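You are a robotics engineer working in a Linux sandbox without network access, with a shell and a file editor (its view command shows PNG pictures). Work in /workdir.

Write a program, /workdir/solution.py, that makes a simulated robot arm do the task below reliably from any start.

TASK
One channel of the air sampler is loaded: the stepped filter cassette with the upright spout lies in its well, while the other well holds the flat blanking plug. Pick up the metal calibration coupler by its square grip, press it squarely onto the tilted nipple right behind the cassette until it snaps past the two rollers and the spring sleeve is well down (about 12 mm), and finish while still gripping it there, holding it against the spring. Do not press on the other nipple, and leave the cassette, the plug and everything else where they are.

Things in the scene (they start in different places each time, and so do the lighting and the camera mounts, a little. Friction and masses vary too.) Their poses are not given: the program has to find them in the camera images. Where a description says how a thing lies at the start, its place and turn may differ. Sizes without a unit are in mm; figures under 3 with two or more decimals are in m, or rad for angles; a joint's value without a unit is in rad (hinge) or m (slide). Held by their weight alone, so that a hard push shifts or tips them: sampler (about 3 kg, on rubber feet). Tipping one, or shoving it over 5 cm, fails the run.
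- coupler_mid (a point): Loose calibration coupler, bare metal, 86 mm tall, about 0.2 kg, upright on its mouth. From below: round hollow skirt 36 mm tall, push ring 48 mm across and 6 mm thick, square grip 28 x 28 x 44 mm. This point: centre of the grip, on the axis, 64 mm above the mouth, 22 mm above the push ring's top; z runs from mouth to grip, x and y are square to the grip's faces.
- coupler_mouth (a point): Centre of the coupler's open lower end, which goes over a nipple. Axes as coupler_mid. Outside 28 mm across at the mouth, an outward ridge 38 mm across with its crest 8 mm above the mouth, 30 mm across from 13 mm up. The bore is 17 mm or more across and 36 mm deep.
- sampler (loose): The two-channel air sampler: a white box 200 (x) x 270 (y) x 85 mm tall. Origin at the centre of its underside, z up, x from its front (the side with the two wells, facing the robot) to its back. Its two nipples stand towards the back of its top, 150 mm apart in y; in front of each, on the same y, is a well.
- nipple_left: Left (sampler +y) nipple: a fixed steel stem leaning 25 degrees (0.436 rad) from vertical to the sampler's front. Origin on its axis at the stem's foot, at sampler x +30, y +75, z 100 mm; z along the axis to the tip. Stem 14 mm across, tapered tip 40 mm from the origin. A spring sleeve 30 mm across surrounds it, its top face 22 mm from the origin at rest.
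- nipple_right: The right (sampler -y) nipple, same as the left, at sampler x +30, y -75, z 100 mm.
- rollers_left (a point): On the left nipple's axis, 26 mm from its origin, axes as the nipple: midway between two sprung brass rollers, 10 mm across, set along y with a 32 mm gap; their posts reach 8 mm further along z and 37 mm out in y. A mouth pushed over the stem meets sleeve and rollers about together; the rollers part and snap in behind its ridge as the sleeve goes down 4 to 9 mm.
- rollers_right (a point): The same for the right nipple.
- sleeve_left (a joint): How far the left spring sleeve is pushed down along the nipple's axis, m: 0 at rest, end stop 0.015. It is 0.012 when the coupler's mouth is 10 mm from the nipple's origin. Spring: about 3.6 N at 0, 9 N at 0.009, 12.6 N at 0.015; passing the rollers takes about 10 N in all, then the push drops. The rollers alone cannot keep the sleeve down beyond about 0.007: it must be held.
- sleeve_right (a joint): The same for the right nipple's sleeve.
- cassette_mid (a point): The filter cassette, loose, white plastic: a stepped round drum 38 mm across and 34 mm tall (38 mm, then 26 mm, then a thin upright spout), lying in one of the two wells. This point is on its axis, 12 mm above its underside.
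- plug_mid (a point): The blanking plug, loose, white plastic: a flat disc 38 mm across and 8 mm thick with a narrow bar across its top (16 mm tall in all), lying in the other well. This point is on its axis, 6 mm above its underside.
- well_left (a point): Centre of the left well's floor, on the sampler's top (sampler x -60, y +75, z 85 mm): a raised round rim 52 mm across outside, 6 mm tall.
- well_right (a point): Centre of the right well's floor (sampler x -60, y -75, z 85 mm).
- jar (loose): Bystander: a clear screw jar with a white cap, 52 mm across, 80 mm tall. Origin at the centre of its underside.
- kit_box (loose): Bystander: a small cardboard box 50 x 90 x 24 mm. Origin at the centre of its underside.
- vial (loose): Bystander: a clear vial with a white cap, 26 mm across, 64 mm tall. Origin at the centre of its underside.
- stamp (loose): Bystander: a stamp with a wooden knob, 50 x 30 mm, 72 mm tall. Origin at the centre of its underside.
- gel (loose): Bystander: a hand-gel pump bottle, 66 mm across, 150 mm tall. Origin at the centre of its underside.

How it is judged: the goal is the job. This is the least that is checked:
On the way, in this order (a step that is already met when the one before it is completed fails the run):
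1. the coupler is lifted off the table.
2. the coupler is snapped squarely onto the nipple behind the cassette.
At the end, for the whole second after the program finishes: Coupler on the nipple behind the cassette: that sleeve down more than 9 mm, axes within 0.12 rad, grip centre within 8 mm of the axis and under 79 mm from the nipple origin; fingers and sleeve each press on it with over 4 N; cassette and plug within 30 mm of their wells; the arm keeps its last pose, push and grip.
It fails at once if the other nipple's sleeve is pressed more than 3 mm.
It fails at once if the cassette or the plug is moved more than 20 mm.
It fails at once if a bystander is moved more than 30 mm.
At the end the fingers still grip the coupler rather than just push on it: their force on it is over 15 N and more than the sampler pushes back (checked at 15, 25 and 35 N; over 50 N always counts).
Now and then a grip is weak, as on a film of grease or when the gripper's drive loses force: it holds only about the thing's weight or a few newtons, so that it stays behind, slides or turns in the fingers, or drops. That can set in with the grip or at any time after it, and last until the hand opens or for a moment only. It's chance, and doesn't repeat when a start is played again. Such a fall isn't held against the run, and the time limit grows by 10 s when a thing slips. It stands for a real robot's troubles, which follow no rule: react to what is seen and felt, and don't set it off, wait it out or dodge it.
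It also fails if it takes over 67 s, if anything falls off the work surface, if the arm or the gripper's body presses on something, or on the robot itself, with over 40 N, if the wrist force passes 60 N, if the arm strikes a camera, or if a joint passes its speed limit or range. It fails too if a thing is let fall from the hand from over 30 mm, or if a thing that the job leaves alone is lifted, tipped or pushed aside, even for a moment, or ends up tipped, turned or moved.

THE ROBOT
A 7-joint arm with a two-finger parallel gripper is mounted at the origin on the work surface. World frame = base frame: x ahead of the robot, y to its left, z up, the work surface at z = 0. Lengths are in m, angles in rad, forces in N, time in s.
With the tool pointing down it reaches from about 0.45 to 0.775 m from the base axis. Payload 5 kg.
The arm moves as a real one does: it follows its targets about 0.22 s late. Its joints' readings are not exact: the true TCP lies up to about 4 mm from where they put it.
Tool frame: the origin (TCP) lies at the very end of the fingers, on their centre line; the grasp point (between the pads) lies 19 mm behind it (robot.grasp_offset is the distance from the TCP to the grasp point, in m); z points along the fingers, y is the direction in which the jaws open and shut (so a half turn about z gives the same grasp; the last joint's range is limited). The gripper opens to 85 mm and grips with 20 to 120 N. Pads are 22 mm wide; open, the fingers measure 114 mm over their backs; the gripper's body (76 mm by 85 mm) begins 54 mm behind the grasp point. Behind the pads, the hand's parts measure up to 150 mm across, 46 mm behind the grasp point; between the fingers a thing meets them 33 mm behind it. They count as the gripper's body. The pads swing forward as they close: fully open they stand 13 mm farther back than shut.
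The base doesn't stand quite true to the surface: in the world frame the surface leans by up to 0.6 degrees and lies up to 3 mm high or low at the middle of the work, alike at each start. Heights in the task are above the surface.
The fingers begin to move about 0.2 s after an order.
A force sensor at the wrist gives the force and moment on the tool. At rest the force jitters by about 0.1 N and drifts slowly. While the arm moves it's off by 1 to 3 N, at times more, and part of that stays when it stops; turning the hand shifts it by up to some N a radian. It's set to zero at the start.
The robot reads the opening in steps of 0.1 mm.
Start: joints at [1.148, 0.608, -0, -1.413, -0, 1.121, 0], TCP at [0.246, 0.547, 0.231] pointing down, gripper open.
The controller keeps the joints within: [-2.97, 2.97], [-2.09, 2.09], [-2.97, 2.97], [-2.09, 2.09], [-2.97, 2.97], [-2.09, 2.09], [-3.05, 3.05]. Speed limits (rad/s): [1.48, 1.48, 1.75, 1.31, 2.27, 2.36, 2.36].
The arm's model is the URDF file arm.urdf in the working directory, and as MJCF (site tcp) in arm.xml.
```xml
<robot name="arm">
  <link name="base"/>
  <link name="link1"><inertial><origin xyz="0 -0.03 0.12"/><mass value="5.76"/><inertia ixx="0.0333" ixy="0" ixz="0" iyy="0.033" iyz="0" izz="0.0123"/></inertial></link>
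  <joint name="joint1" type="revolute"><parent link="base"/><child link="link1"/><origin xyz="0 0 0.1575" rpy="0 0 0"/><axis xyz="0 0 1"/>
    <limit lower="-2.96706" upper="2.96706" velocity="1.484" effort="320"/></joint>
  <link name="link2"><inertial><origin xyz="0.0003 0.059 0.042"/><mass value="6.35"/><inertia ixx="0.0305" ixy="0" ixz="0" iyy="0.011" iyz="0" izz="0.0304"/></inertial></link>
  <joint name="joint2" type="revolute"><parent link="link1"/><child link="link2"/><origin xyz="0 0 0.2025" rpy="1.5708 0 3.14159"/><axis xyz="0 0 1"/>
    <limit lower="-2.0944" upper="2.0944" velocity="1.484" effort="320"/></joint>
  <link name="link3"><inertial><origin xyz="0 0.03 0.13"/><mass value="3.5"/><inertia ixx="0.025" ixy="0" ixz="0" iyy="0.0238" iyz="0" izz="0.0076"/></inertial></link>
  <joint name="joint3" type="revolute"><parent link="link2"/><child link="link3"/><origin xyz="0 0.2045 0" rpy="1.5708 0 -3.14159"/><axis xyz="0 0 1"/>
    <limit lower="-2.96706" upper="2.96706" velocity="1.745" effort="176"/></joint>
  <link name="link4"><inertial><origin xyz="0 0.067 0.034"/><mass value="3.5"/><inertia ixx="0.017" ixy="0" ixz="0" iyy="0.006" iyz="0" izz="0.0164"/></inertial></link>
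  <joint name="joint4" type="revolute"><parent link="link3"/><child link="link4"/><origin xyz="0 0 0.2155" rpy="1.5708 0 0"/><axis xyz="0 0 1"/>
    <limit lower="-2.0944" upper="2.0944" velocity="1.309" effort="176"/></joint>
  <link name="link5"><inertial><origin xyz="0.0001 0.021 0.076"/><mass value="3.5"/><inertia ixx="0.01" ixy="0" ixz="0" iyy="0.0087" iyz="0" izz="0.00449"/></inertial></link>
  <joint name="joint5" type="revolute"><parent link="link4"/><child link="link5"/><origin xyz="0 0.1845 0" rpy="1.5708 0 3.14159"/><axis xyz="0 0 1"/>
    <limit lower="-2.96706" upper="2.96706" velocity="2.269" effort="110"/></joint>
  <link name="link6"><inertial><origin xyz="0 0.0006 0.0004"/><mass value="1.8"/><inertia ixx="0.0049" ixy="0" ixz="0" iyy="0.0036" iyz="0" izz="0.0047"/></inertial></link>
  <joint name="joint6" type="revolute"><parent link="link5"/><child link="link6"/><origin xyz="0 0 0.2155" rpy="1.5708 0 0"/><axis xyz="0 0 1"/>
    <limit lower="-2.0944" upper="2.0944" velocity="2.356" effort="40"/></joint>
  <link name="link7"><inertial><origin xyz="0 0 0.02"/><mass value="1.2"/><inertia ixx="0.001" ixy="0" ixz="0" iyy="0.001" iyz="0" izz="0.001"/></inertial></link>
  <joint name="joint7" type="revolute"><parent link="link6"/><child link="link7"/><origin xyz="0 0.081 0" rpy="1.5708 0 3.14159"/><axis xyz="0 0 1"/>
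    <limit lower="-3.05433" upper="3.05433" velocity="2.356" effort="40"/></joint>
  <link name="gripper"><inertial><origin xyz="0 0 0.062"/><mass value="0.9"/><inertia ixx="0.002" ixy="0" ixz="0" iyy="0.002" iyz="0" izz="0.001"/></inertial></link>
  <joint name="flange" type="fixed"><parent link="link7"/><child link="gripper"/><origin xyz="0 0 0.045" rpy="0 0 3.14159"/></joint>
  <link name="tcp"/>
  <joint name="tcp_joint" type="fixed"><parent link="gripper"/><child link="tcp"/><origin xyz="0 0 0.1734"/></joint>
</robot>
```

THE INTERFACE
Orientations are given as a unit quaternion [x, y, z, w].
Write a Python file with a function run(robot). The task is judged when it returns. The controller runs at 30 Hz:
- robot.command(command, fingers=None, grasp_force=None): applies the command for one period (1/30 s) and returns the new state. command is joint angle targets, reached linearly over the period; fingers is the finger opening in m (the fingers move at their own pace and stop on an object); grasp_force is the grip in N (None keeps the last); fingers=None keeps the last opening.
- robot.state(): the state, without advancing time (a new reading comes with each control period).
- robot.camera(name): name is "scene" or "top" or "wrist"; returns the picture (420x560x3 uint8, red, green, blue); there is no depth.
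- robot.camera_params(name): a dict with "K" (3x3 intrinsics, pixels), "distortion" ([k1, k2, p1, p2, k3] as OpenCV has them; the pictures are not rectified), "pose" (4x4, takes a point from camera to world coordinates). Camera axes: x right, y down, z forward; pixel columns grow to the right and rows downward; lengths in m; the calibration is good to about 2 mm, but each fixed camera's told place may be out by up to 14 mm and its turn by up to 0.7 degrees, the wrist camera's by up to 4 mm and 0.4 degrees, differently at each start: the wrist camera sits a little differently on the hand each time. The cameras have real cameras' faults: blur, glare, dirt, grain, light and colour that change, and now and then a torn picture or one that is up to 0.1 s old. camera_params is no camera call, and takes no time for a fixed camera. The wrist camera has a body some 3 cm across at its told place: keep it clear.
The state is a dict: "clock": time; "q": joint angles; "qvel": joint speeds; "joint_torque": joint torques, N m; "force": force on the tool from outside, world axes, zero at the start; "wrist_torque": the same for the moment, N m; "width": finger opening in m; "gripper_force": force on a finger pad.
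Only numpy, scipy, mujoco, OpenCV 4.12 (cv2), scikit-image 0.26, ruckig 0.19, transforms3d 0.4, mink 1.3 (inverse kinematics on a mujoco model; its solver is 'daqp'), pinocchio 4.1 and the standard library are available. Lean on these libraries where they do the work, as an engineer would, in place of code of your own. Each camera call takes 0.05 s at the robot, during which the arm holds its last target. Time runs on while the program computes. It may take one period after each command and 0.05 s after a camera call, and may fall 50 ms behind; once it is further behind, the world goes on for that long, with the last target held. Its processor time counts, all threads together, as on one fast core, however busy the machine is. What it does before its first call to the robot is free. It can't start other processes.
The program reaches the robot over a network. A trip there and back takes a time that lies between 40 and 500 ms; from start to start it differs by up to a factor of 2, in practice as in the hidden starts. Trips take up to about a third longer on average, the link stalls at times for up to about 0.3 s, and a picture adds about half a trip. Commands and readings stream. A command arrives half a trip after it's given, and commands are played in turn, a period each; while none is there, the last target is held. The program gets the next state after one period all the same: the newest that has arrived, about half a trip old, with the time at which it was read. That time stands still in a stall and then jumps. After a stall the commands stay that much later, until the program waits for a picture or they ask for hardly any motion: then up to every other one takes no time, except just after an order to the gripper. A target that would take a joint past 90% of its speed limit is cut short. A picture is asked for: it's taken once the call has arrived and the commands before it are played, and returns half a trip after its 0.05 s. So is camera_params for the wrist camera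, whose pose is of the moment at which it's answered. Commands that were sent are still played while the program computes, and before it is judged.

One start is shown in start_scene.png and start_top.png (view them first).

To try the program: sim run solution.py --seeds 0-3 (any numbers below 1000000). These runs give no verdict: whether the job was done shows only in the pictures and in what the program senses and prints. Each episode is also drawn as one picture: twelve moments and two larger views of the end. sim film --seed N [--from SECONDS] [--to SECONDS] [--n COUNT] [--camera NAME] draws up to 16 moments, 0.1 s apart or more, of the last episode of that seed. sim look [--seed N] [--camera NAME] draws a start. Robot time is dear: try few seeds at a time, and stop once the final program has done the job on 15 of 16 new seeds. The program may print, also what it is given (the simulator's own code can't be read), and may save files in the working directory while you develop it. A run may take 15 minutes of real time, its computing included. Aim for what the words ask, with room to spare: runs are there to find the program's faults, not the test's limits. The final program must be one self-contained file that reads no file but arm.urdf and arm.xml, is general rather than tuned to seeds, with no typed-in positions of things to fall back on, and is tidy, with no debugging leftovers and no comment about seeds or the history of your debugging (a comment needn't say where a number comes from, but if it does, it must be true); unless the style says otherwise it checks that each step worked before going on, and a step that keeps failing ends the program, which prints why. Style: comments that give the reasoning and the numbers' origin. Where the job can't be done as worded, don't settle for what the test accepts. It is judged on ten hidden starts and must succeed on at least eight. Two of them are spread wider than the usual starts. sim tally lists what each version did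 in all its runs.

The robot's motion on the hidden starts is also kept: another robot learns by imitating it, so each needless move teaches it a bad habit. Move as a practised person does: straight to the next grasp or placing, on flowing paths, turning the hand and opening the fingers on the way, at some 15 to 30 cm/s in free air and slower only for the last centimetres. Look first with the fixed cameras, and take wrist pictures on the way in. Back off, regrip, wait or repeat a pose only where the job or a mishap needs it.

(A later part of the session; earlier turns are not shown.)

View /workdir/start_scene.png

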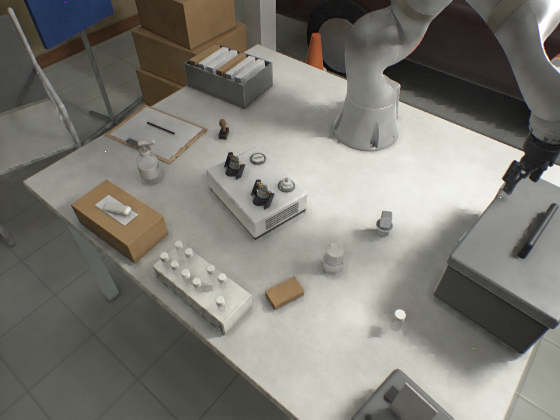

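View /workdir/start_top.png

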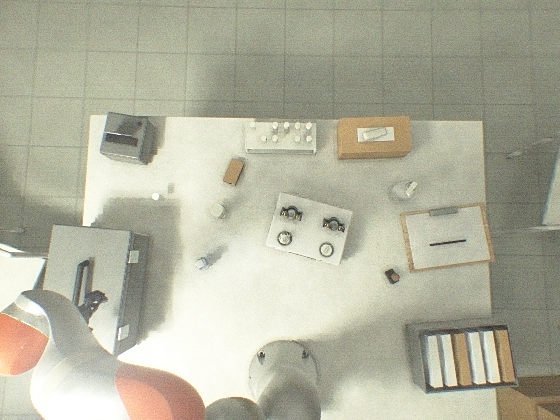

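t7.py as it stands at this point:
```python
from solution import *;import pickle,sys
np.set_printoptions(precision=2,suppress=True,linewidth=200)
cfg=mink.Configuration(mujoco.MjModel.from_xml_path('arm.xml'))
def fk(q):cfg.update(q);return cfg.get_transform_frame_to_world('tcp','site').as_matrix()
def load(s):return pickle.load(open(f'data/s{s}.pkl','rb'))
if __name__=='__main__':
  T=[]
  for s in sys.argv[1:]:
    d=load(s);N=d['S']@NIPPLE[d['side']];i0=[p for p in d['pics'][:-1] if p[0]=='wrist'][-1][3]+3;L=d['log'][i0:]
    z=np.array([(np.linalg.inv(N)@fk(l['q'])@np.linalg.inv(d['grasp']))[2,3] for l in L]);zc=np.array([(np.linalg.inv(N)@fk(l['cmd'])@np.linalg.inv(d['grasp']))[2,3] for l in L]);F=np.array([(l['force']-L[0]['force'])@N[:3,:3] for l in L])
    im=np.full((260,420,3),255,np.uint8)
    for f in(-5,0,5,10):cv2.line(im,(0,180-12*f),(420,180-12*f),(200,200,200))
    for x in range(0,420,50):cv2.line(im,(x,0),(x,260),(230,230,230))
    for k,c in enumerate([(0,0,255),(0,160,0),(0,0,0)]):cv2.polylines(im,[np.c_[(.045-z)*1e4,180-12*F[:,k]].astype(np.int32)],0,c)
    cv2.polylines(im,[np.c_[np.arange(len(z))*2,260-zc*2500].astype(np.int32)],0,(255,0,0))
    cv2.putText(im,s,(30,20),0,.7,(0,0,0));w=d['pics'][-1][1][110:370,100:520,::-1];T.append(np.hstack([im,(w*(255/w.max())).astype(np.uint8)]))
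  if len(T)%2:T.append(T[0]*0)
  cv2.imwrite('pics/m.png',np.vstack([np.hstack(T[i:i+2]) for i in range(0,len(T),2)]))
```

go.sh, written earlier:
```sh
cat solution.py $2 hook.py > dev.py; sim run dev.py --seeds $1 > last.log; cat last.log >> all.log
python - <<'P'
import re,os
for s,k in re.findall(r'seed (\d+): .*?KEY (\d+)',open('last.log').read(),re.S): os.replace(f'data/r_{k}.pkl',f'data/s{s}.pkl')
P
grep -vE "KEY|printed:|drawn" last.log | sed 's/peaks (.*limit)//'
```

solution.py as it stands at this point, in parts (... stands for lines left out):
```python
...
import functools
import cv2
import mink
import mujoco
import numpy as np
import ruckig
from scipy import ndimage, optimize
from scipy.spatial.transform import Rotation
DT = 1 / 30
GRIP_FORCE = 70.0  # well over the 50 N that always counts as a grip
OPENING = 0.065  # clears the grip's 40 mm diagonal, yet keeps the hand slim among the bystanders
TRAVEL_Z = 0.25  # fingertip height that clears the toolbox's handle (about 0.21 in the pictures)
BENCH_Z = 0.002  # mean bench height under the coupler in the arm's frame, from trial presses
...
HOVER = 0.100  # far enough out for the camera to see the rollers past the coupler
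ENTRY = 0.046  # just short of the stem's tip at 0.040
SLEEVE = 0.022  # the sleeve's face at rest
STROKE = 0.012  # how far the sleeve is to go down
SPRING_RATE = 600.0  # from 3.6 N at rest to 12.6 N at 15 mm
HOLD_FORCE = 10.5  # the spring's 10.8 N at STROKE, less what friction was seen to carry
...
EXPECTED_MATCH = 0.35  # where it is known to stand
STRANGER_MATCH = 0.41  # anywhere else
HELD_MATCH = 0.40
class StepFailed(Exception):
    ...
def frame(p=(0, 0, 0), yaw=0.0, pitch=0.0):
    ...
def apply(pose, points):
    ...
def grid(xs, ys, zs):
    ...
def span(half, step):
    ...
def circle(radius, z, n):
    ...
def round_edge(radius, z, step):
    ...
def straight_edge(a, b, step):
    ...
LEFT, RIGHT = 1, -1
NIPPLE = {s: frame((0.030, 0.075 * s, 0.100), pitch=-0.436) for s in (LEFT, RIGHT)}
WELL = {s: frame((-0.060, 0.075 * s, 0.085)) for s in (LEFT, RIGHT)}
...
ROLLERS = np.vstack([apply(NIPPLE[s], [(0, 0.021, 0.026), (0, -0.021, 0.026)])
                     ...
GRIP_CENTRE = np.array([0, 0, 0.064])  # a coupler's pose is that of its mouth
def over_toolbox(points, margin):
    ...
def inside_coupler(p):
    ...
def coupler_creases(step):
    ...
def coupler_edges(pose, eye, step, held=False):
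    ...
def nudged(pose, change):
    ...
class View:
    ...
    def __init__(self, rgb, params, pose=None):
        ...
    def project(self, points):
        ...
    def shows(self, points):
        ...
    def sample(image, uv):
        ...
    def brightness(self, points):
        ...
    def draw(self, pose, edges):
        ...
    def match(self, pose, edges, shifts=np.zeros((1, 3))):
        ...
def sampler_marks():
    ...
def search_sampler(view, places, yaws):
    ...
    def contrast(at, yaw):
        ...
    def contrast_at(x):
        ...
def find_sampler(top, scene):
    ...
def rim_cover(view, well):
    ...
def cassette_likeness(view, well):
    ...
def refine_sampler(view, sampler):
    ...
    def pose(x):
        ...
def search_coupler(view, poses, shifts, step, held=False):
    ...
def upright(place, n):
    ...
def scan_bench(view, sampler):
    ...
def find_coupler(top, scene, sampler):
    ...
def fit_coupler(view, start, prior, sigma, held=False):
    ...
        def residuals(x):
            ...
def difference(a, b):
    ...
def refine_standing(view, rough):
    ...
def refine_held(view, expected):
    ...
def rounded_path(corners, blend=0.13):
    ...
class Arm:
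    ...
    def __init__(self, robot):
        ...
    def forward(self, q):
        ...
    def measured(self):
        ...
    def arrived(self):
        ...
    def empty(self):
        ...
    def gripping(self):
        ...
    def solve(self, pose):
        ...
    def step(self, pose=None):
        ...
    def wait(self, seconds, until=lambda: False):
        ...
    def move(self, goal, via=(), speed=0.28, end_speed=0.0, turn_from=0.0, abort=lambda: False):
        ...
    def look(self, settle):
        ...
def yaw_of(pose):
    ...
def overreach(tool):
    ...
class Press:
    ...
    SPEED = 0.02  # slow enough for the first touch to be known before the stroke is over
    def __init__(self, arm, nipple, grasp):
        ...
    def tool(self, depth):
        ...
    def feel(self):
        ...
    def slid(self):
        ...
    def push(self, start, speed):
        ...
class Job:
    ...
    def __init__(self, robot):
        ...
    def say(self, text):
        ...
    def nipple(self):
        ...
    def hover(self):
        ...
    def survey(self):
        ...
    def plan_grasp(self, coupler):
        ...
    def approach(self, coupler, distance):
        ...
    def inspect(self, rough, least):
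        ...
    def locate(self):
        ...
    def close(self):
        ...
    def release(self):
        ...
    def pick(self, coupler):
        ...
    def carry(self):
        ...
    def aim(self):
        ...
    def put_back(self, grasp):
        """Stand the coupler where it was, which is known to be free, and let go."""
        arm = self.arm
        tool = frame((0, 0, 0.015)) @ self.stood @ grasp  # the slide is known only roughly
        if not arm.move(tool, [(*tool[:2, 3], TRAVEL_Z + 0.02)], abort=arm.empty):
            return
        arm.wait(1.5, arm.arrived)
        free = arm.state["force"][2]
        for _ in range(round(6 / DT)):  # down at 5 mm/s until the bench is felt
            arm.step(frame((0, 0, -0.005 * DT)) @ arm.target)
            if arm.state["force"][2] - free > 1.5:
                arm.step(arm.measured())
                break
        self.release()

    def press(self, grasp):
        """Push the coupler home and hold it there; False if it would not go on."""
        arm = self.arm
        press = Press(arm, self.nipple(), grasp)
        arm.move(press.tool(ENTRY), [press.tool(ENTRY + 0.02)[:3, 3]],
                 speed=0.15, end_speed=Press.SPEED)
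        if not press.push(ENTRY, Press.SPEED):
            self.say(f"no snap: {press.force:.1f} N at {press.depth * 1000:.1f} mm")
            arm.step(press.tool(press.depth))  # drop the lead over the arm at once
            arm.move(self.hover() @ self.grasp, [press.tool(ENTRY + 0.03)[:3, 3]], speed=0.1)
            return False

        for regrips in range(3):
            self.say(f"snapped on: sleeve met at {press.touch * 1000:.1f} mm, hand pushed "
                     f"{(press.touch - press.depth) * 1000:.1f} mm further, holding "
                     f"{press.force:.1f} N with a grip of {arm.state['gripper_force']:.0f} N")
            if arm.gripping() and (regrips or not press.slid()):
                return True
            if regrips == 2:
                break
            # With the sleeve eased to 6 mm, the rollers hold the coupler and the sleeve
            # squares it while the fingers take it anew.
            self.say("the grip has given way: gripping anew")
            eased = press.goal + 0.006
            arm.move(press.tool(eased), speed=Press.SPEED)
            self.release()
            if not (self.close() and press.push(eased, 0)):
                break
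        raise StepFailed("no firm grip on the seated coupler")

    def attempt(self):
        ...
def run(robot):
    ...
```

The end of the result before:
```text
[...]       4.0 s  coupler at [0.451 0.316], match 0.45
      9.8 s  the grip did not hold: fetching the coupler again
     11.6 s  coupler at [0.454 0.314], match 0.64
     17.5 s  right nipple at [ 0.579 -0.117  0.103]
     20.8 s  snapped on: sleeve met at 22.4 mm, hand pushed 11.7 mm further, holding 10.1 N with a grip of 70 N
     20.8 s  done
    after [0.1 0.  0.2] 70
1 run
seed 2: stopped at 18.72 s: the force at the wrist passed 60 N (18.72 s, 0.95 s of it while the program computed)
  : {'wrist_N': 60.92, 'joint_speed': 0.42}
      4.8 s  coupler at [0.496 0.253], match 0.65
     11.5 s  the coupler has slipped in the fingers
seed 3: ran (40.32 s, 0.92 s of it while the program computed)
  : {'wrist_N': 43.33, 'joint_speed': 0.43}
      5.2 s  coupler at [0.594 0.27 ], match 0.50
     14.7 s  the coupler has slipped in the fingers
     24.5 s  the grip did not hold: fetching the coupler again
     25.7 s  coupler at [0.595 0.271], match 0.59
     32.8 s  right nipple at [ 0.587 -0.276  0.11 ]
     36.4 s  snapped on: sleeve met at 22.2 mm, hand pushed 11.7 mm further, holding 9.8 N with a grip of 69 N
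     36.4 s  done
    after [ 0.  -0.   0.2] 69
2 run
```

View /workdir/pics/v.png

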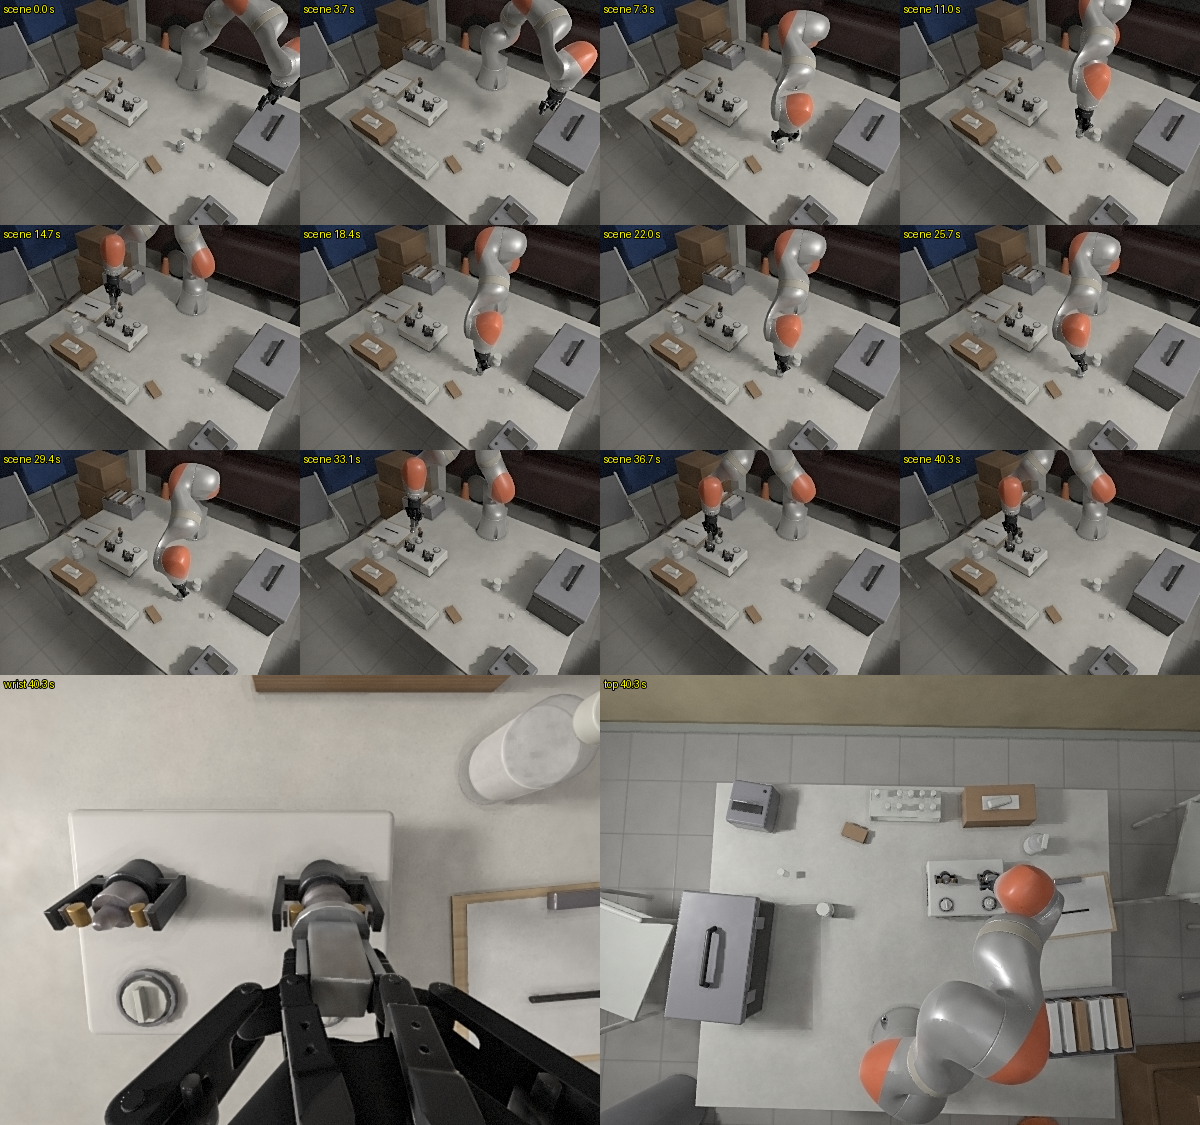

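```bash
cd /workdir; python - <<'E'
s=open('solution.py').read()
i=s.index("        for _ in range(round(6 / DT)):  # down");j=s.index("    def press(self, grasp)")
s=s[:i]+'''        # Against the bench the arm is as stiff as 27 N/mm (measured), and the touch is reported
        # late, so the target never leads the last reading by more than 1 mm.
        for _ in range(round(16 / DT)):
            lead = arm.measured()[2, 3] - arm.target[2, 3]
            if arm.state["force"][2] - free > 1.5:
                arm.step(frame((0, 0, lead)) @ arm.target)
                break
            arm.step(frame((0, 0, np.clip(lead - 0.001, -0.002 * DT, 0))) @ arm.target)
        self.release()

'''+s[j:]
s=s.replace("frame((0, 0, 0.015)) @ self.stood","frame((0, 0, 0.012)) @ self.stood")
open('solution.py','w').write(s)
E
echo -e "\nPress.slid=lambda s:True" > f4.py; bash go.sh 2 f2.py; bash go.sh 16-17 f4.py; cp $(grep "seed 16 drawn" last.log | awk '{print $NF}') pics/v.png; python t7.py 16 17 0 1 2 4
```

View /workdir/pics/m.png

```bash
cd /workdir; awk 'length>100{print FILENAME": "FNR}' solution.py; sed -n 1,50p solution.py; sed -n '/the job$/,$p' solution.py
```

```text
seed 2: ran (35.88 s, 0.84 s of it while the program computed)
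  : {'wrist_N': 14.51, 'joint_speed': 0.44}
      4.8 s  coupler at [0.496 0.253], match 0.65
     11.4 s  the coupler has slipped in the fingers
     21.8 s  the grip did not hold: fetching the coupler again
     23.1 s  coupler at [0.494 0.252], match 0.64
     29.1 s  right nipple at [ 0.597 -0.213  0.107]
     32.5 s  snapped on: sleeve met at 21.6 mm, hand pushed 11.7 mm further, holding 9.8 N with a grip of 70 N
     32.5 s  done
    after [-0.1 -0.1  0.1] 70
1 run
seed 16: ran (22.02 s, 0.79 s of it while the program computed)
  : {'wrist_N': 8.41, 'joint_speed': 0.34}
      5.1 s  coupler at [0.486 0.382], match 0.54
     11.6 s  right nipple at [ 0.65  -0.11   0.108]
     15.0 s  snapped on: sleeve met at 21.9 mm, hand pushed 11.7 mm further, holding 11.0 N with a grip of 70 N
     15.0 s  the grip has given way: gripping anew
     18.4 s  snapped on: sleeve met at 21.9 mm, hand pushed 11.7 mm further, holding 10.5 N with a grip of 71 N
     18.4 s  done
    after [-0.1 -0.   0.2] 71
seed 17: ran (22.41 s, 0.82 s of it while the program computed)
  : {'wrist_N': 8.97, 'joint_speed': 0.37}
      4.3 s  coupler at [0.357 0.287], match 0.52
      9.9 s  left nipple at [ 0.588 -0.039  0.111]
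     13.2 s  snapped on: sleeve met at 21.7 mm, hand pushed 11.7 mm further, holding 10.2 N with a grip of 70 N
     13.2 s  the grip has given way: gripping anew
     19.1 s  giving up: no firm grip on the seated coupler
    after [ 0.  -0.  -0.2] 0
2 run
```

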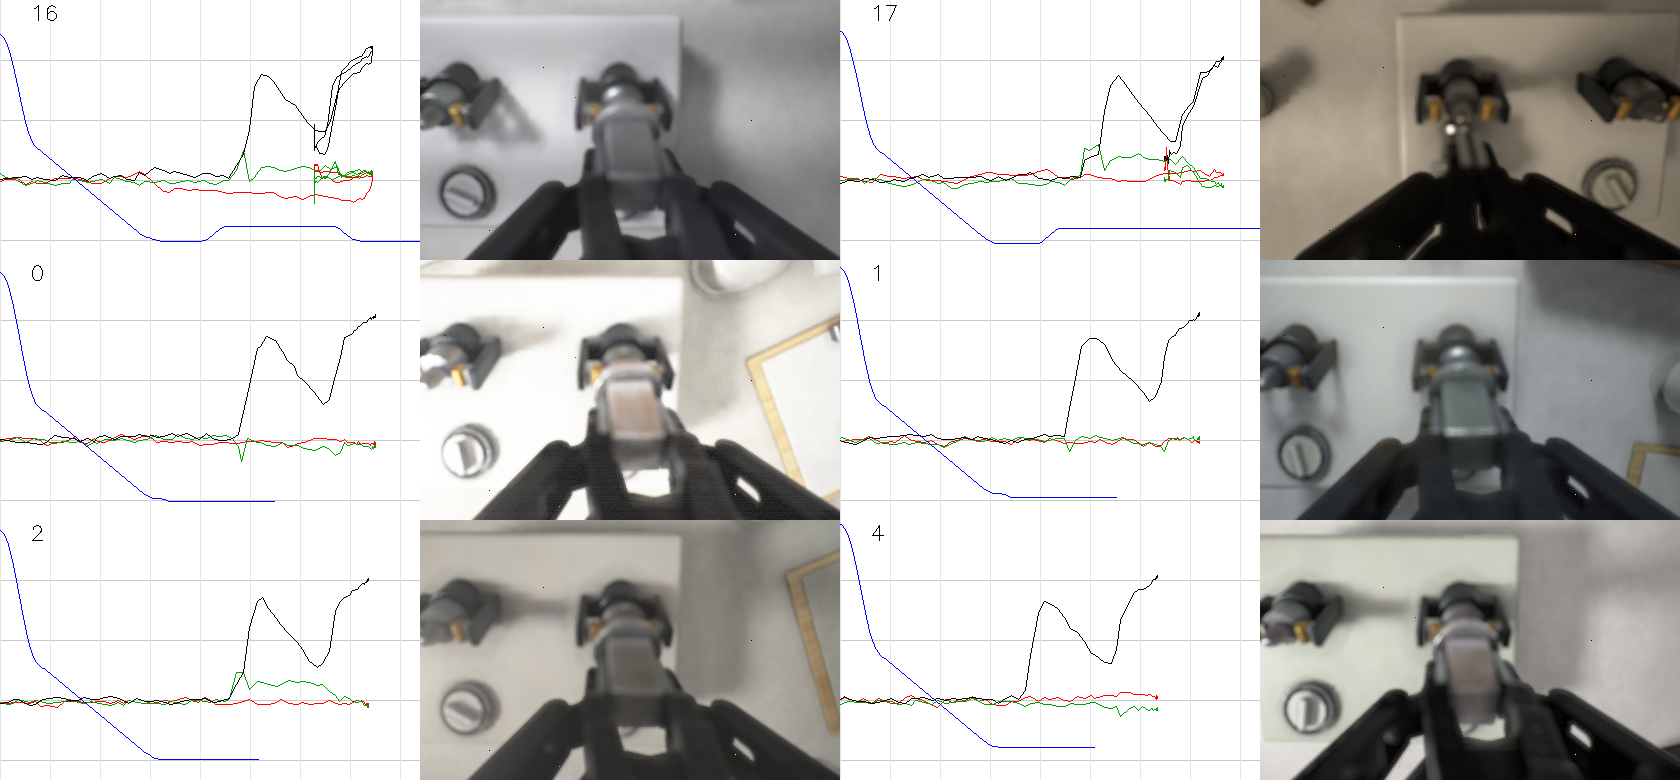

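```text
"""Press the calibration coupler onto the nipple behind the filter cassette.

1. The fixed cameras give the sampler, its loaded side and the coupler to about 1 cm.
2. A wrist picture on the way down gives the coupler's place and turn for the grasp.
3. A wrist picture in front of the nipple shows the held coupler and the brass rollers
   together, so the errors of the arm and of the camera mount largely cancel.
4. The coupler is pushed home along the nipple's axis. The snap, felt at the wrist,
   tells how far the sleeve is down.

Units are m, rad, N and s. Sizes of things are the task's unless noted otherwise.
"""
import functools

import cv2
import mink
import mujoco
import numpy as np
import ruckig
from scipy import ndimage, optimize
from scipy.spatial.transform import Rotation

DT = 1 / 30
GRIP_FORCE = 70.0  # well over the 50 N that always counts as a grip
OPENING = 0.065  # clears the grip's 40 mm diagonal, yet keeps the hand slim among the bystanders
TRAVEL_Z = 0.25  # fingertip height that clears the toolbox's handle (about 0.21 in the pictures)
BENCH_Z = 0.002  # mean bench height under the coupler in the arm's frame, from trial presses

# Places of the coupler's mouth along the nipple's axis.
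HOVER = 0.100  # far enough out for the camera to see the rollers past the coupler
ENTRY = 0.046  # just short of the stem's tip at 0.040
SLEEVE = 0.022  # the sleeve's face at rest
STROKE = 0.012  # how far the sleeve is to go down
SPRING_RATE = 600.0  # from 3.6 N at rest to 12.6 N at 15 mm
HOLD_FORCE = 10.5  # the spring's 10.8 N at STROKE, less what friction was seen to carry

# Least edge matches that pass for the coupler in a wrist picture. In trials the standing
# coupler scored 0.41 to 0.68, other things up to 0.40, and the held coupler over 0.6.
EXPECTED_MATCH = 0.35  # where it is known to stand
STRANGER_MATCH = 0.41  # anywhere else
HELD_MATCH = 0.40


class StepFailed(Exception):
    """A step did not work and trying again will not help."""


# ---------------------------------------------------------------- geometry

def frame(p=(0, 0, 0), yaw=0.0, pitch=0.0):
    """4x4 pose: at p, turned about z by yaw, then about its own y by pitch."""
# ---------------------------------------------------------------- the job

def yaw_of(pose):
    return np.arctan2(pose[1, 0], pose[0, 0])


def overreach(tool):
    """How far the wrist centre would be outside its easy range from the shoulder. By arm.xml
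    it lies 0.2994 behind the TCP, and the elbow allows 0.41 to 0.82."""
    distance = np.linalg.norm(apply(tool, (0, 0, -0.2994)) - (0, 0, 0.36))
    return max(0.425 - distance, distance - 0.785, 0)


class Press:
    """The push along the nipple's axis, steered by the wrist force.

    As measured: the force rises through 5.5 N where the mouth meets the sleeve, peaks at
    8 N, drops to 3 N as the rollers snap in 7 mm later, and then follows the spring.
    Readings trail the commands by about half a second, so each goal is reckoned from
    where the arm was at that reading, never from where it has been sent since."""

    SPEED = 0.02  # slow enough for the first touch to be known before the stroke is over

    def __init__(self, arm, nipple, grasp):
        self.arm, self.nipple, self.grasp = arm, nipple, grasp
        self.free = arm.state["force"]  # at rest, turned as it will be for the push
        self.readings = []
        self.aside = np.zeros(2)  # how far the hand has yielded across the axis
        self.depth = self.goal = ENTRY
        self.force = self.peak = 0.0
        self.touch = None  # the depth at which the sleeve was met
        self.snapped = False

    def tool(self, depth):
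        return self.nipple @ frame((*self.aside, depth)) @ self.grasp

    def feel(self):
        arm = self.arm
        mouth = (np.linalg.inv(self.nipple) @ arm.measured() @ np.linalg.inv(self.grasp))[:3, 3]
        self.readings.append((arm.state["force"] - self.free) @ self.nipple[:3, :3])
        force = np.mean(self.readings[-3:], 0)
        self.depth, self.force = mouth[2], force[2]

        # Yield to side forces over the sensor's 1.5 N of noise, by 1 mm for 3 N.
        excess = force[:2] - force[:2].clip(-1.5, 1.5)
        wanted = (mouth[:2] + excess / 3000 - self.aside).clip(-0.005 * DT, 0.005 * DT)
        self.aside = (self.aside + wanted * (wanted * excess > 0)).clip(-0.005, 0.005)

        if self.touch is None:
            # Farther out than 7 mm from the expected sleeve, it is the stem's tip rubbing.
            if self.readings[-1][2] > 5.5 and self.depth < SLEEVE + 0.007:
                self.touch = self.depth
                self.goal = self.touch - STROKE
            else:
                self.goal = min(self.depth, SLEEVE + 0.001) - STROKE
        elif not self.snapped:
            self.peak = max(self.peak, self.force)
            self.snapped = self.force < self.peak - 2 and self.depth < self.touch - 0.002

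    def slid(self):
        """Did the hand travel as it would not have with the coupler fast in the fingers?"""
        return (abs(self.touch - self.goal - STROKE) > 0.0035 or abs(self.touch - SLEEVE) > 0.005
                or abs(self.aside).max() > 0.004)

    def push(self, start, speed):
        """Go on from the depth start until the spring's force is held; False if blocked."""
        timing = ruckig.Ruckig(1, DT)
        now, out = ruckig.InputParameter(1), ruckig.OutputParameter(1)
        now.current_position, now.current_velocity = [start], [-speed]
        now.max_velocity, now.max_acceleration, now.max_jerk = [self.SPEED], [0.1], [2.0]
        resting = 0
        for _ in range(round(14 / DT)):
            self.feel()
            blocked = not self.snapped and self.force > (9 if self.touch is None else 16)
            # Past -10 mm even a coupler that slid up to its push ring would be home.
            if blocked or self.goal < -0.010 or self.arm.empty():
                return False
            if self.force > 16:  # the sleeve's end stop, 3 mm past the goal
                self.goal = self.depth + 0.003
            # Under the spring's force the arm stays about 0.2 mm short of its target.
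            resting = resting + 1 if abs(self.depth - self.goal) < 0.0007 else 0
            if resting > 4:
                if self.snapped and abs(self.force - HOLD_FORCE - 0.3) < 1.5:
                    return True
                # The coupler has slid in the fingers, or the touch was misjudged.
                lack = (HOLD_FORCE - self.force) / SPRING_RATE if self.snapped else 0.003
                self.goal -= np.clip(lack, -0.002, 0.003)
                resting = 0
            now.target_position = [self.goal]
            timing.update(now, out)
            out.pass_to_input(now)
            self.arm.step(self.tool(out.new_position[0]))
        return False


class Job:
    """The steps of the task, and what is known of the scene so far."""

    def __init__(self, robot):
        self.robot, self.arm = robot, Arm(robot)
        self.sampler = None  # its pose
        self.side = None  # the loaded channel
        self.stood = None  # the coupler's pose when it was gripped
        self.grasp = None  # the tool's planned pose in the coupler's frame

    def say(self, text):
        print(f"{self.arm.state['clock']:5.1f} s  {text}")

    def nipple(self):
        return self.sampler @ NIPPLE[self.side]

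    def hover(self):
        """Coupler pose for aiming; 8 mm to the front, so that it hides no roller even when
        the fixed cameras are that far out."""
        return self.nipple() @ frame((-0.008, 0, HOVER))

    def survey(self):
        """Look with the fixed cameras; returns what find_coupler does."""
        for _ in range(3):
            top, scene = (View(self.robot.camera(name), self.robot.camera_params(name))
                          for name in ("top", "scene"))
            sampler = find_sampler(top, scene)
            if sampler is None:
                continue
            if self.sampler is None:
                self.sampler = sampler
                self.side = max(WELL, key=lambda s: rim_cover(scene, sampler @ WELL[s]))
            return find_coupler(top, scene, sampler)
        raise StepFailed("the fixed cameras do not show the sampler")

    def plan_grasp(self, coupler):
        """Choose the pair of faces and the hand's tilt; returns (coupler pose, grasp).

        The hand grips tilted by about half the nipple's lean. That keeps the elbow off its
        limit at a near sampler and lets the camera see past the coupler to the nipple."""
        options = []
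        for quarter in range(4):
            pose = coupler @ frame(yaw=quarter * np.pi / 2)
            turn = abs(yaw_of(np.linalg.inv(self.sampler) @ pose))
            turn += 0.3 * abs(yaw_of(frame(yaw=-yaw_of(self.arm.target)) @ pose))
            for tilt in np.arange(0, 0.41, 0.04):
                # 2 mm above the grip's centre, the pads' corners clear the push ring by 5 mm.
                grasp = (frame(GRIP_CENTRE + (0, 0, 0.002), pitch=tilt) @ np.diag([1, -1, -1, 1])
                         @ frame((0, 0, self.robot.grasp_offset)))
                tool = pose @ grasp
                strain = sum(map(overreach, (tool, frame((0, 0, 0.13)) @ tool,
                                             self.hover() @ grasp)))
                cramped = over_toolbox((tool @ self.arm.mount)[:3, 3], 0.05)
                options.append((turn + abs(tilt - 0.24) + 30 * strain + 3 * cramped, pose, grasp))
        return min(options, key=lambda option: option[0])[1:]

    def approach(self, coupler, distance):
        """Bring the open hand to a distance from its grasp, crossing the bench high up."""
        pose, grasp = self.plan_grasp(coupler)
        goal = pose @ grasp @ frame((0, 0, -distance))
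        here, there = self.arm.target[:3, 3], goal[:3, 3]
        via = []
        if np.linalg.norm((there - here)[:2]) > 0.06:
            via = [(*p[:2], TRAVEL_Z) for p in (here, there) if p[2] < TRAVEL_Z - 0.05]
        self.arm.fingers = OPENING
        self.arm.move(goal, via)

    def inspect(self, rough, least):
        """Look from 7 cm short of the grasp, where the fingertips still clear the coupler by
        3 cm; returns its pose, or None."""
        self.approach(rough, 0.07)
        for settle in (0.3, 0):  # a second picture, in case the first is a bad one
            match, pose = refine_standing(self.arm.look(settle), rough)
            self.say(f"coupler at {pose[:2, 3].round(3)}, match {match:.2f}")
            if match > least:
                return pose
        return None

    def locate(self):
        """The upright coupler's pose, with the hand just above it."""
        rough, clear = self.survey() if self.stood is None else (self.stood, True)
        if clear and (pose := self.inspect(rough, EXPECTED_MATCH)) is not None:
            return pose
        # In doubt, look over the bench from above the tallest bystander.
        self.approach(rough, 0.18)
        found = [(match - 0.4 * np.linalg.norm((pose - rough)[:2, 3]), pose)  # near ones first
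                 for match, pose in scan_bench(self.arm.look(0.3), self.sampler)]
        for score, guess in sorted(found, key=lambda f: -f[0])[:2]:
            if score > 0.25 and (pose := self.inspect(guess, STRANGER_MATCH)) is not None:
                return pose
        raise StepFailed("no upright coupler to be seen")

    def close(self):
        """Shut the fingers; True if they lie flat on the 28 mm grip (which reads as 27.2).
        If they squeeze too weakly, they take it once more."""
        arm = self.arm
        for again in (True, False):
            arm.fingers = 0.0
            if arm.wait(2.0, arm.gripping):
                arm.wait(0.1)  # a slightly turned grip is still swinging square
                return not arm.empty() and arm.state["width"] < 0.029
            if again:
                self.release()
        return False

    def release(self):
        arm = self.arm
        arm.fingers = OPENING
        if not arm.wait(3.0, lambda: arm.state["width"] > 0.045):
            raise StepFailed("the fingers do not open")

    def pick(self, coupler):
        self.stood, self.grasp = self.plan_grasp(coupler)
        tool = self.stood @ self.grasp
        self.arm.move(tool, [apply(tool, (0, 0, -0.045))], speed=0.15)
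        if self.close():
            return True
        self.say(f"no firm, square grip: opening {self.arm.state['width'] * 1000:.1f} mm")
        self.release()
        return False

    def carry(self):
        """Up and over to the nipple in one arc; False if the coupler does not come along."""
        goal = self.hover() @ self.grasp
        above = (*self.arm.target[:2, 3], goal[2, 3] + 0.015)
        return self.arm.move(goal, [above], turn_from=0.1, abort=self.arm.empty)

    def aim(self):
        """Measure nipple and coupler in one picture. Returns the grasp as it really is, or
        None if the grip has not held."""
        arm = self.arm
        settle, doubted = 0.4, False
        for _ in range(6):
            view, settle = arm.look(settle), 0
            arm.step()
            if arm.empty():
                return None
            sampler = refine_sampler(view, self.sampler)
            if sampler is None:
                continue
            self.sampler = sampler

            # The hand hides this channel's well, but the other one must hold the plug.
            # In trials plugs scored under 0.07 and cassettes over 0.24.
            if cassette_likeness(view, sampler @ WELL[-self.side]) > 0.15:
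                self.say("the cassette is in the other well")
                self.side, settle = -self.side, 0.4
                arm.move(self.hover() @ self.grasp)
                continue

            # One picture says little about the coupler's distance. It stood on the same bench
            # as the sampler, though, whose height is now known as this camera sees it. The
            # bench comes out 4 mm lower under the coupler (from depths felt in trial presses).
            height = sampler[2, 3] - 0.004 - BENCH_Z
            expected = arm.target @ np.linalg.inv(self.grasp) @ frame((0, 0, height))
            slipped, held = refine_held(view, expected)
            grasp = np.linalg.inv(held) @ arm.target
            if not slipped:
                self.say(f"{'left' if self.side == LEFT else 'right'} nipple at "
                         f"{self.nipple()[:3, 3].round(3)}")
                return grasp
            if doubted:  # a second picture agrees, so it is not just a bad one
                self.say("the coupler has slipped in the fingers")
                self.put_back(grasp)
                return None
            doubted = True
        raise StepFailed("the wrist camera can't make out the rollers and the plug")

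    def put_back(self, grasp):
        """Stand the coupler where it was, which is known to be free, and let go."""
        arm = self.arm
        tool = frame((0, 0, 0.012)) @ self.stood @ grasp  # the slide is known only roughly
        if not arm.move(tool, [(*tool[:2, 3], TRAVEL_Z + 0.02)], abort=arm.empty):
            return
        arm.wait(1.5, arm.arrived)
        free = arm.state["force"][2]
        # Against the bench the arm is as stiff as 27 N/mm (measured), and the touch is reported
        # late, so the target never leads the last reading by more than 1 mm.
        for _ in range(round(16 / DT)):
            lead = arm.measured()[2, 3] - arm.target[2, 3]
            if arm.state["force"][2] - free > 1.5:
                arm.step(frame((0, 0, lead)) @ arm.target)
                break
            arm.step(frame((0, 0, np.clip(lead - 0.001, -0.002 * DT, 0))) @ arm.target)
        self.release()

    def press(self, grasp):
        """Push the coupler home and hold it there; False if it would not go on."""
        arm = self.arm
        press = Press(arm, self.nipple(), grasp)
        arm.move(press.tool(ENTRY), [press.tool(ENTRY + 0.02)[:3, 3]],
                 speed=0.15, end_speed=Press.SPEED)
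        if not press.push(ENTRY, Press.SPEED):
            self.say(f"no snap: {press.force:.1f} N at {press.depth * 1000:.1f} mm")
            arm.step(press.tool(press.depth))  # drop the lead over the arm at once
            arm.move(self.hover() @ self.grasp, [press.tool(ENTRY + 0.03)[:3, 3]], speed=0.1)
            return False

        for regrips in range(3):
            self.say(f"snapped on: sleeve met at {press.touch * 1000:.1f} mm, hand pushed "
                     f"{(press.touch - press.depth) * 1000:.1f} mm further, holding "
                     f"{press.force:.1f} N with a grip of {arm.state['gripper_force']:.0f} N")
            if arm.gripping() and (regrips or not press.slid()):
                return True
            if regrips == 2:
                break
            # With the sleeve eased to 6 mm, the rollers hold the coupler and the sleeve
            # squares it while the fingers take it anew.
            self.say("the grip has given way: gripping anew")
            eased = press.goal + 0.006
            arm.move(press.tool(eased), speed=Press.SPEED)
            self.release()
            if not (self.close() and press.push(eased, 0)):
                break
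        raise StepFailed("no firm grip on the seated coupler")

    def attempt(self):
        """The whole job with one grasp; False if that grasp did not hold."""
        if not self.pick(self.locate()):
            return False
        if self.carry():
            for _ in range(3):
                grasp = self.aim()
                if grasp is None:
                    break
                if self.press(grasp):
                    return True
            else:
                raise StepFailed("the coupler will not snap onto the nipple")
        self.say("the grip did not hold: fetching the coupler again")
        return False


def run(robot):
    cv2.setNumThreads(1)  # the time of all threads counts
    job = Job(robot)
    try:
        if not any(job.attempt() for _ in range(4)):
            raise StepFailed("no grip on the coupler held")
        job.say("done")
    except StepFailed as failure:
        job.say(f"giving up: {failure}")
```

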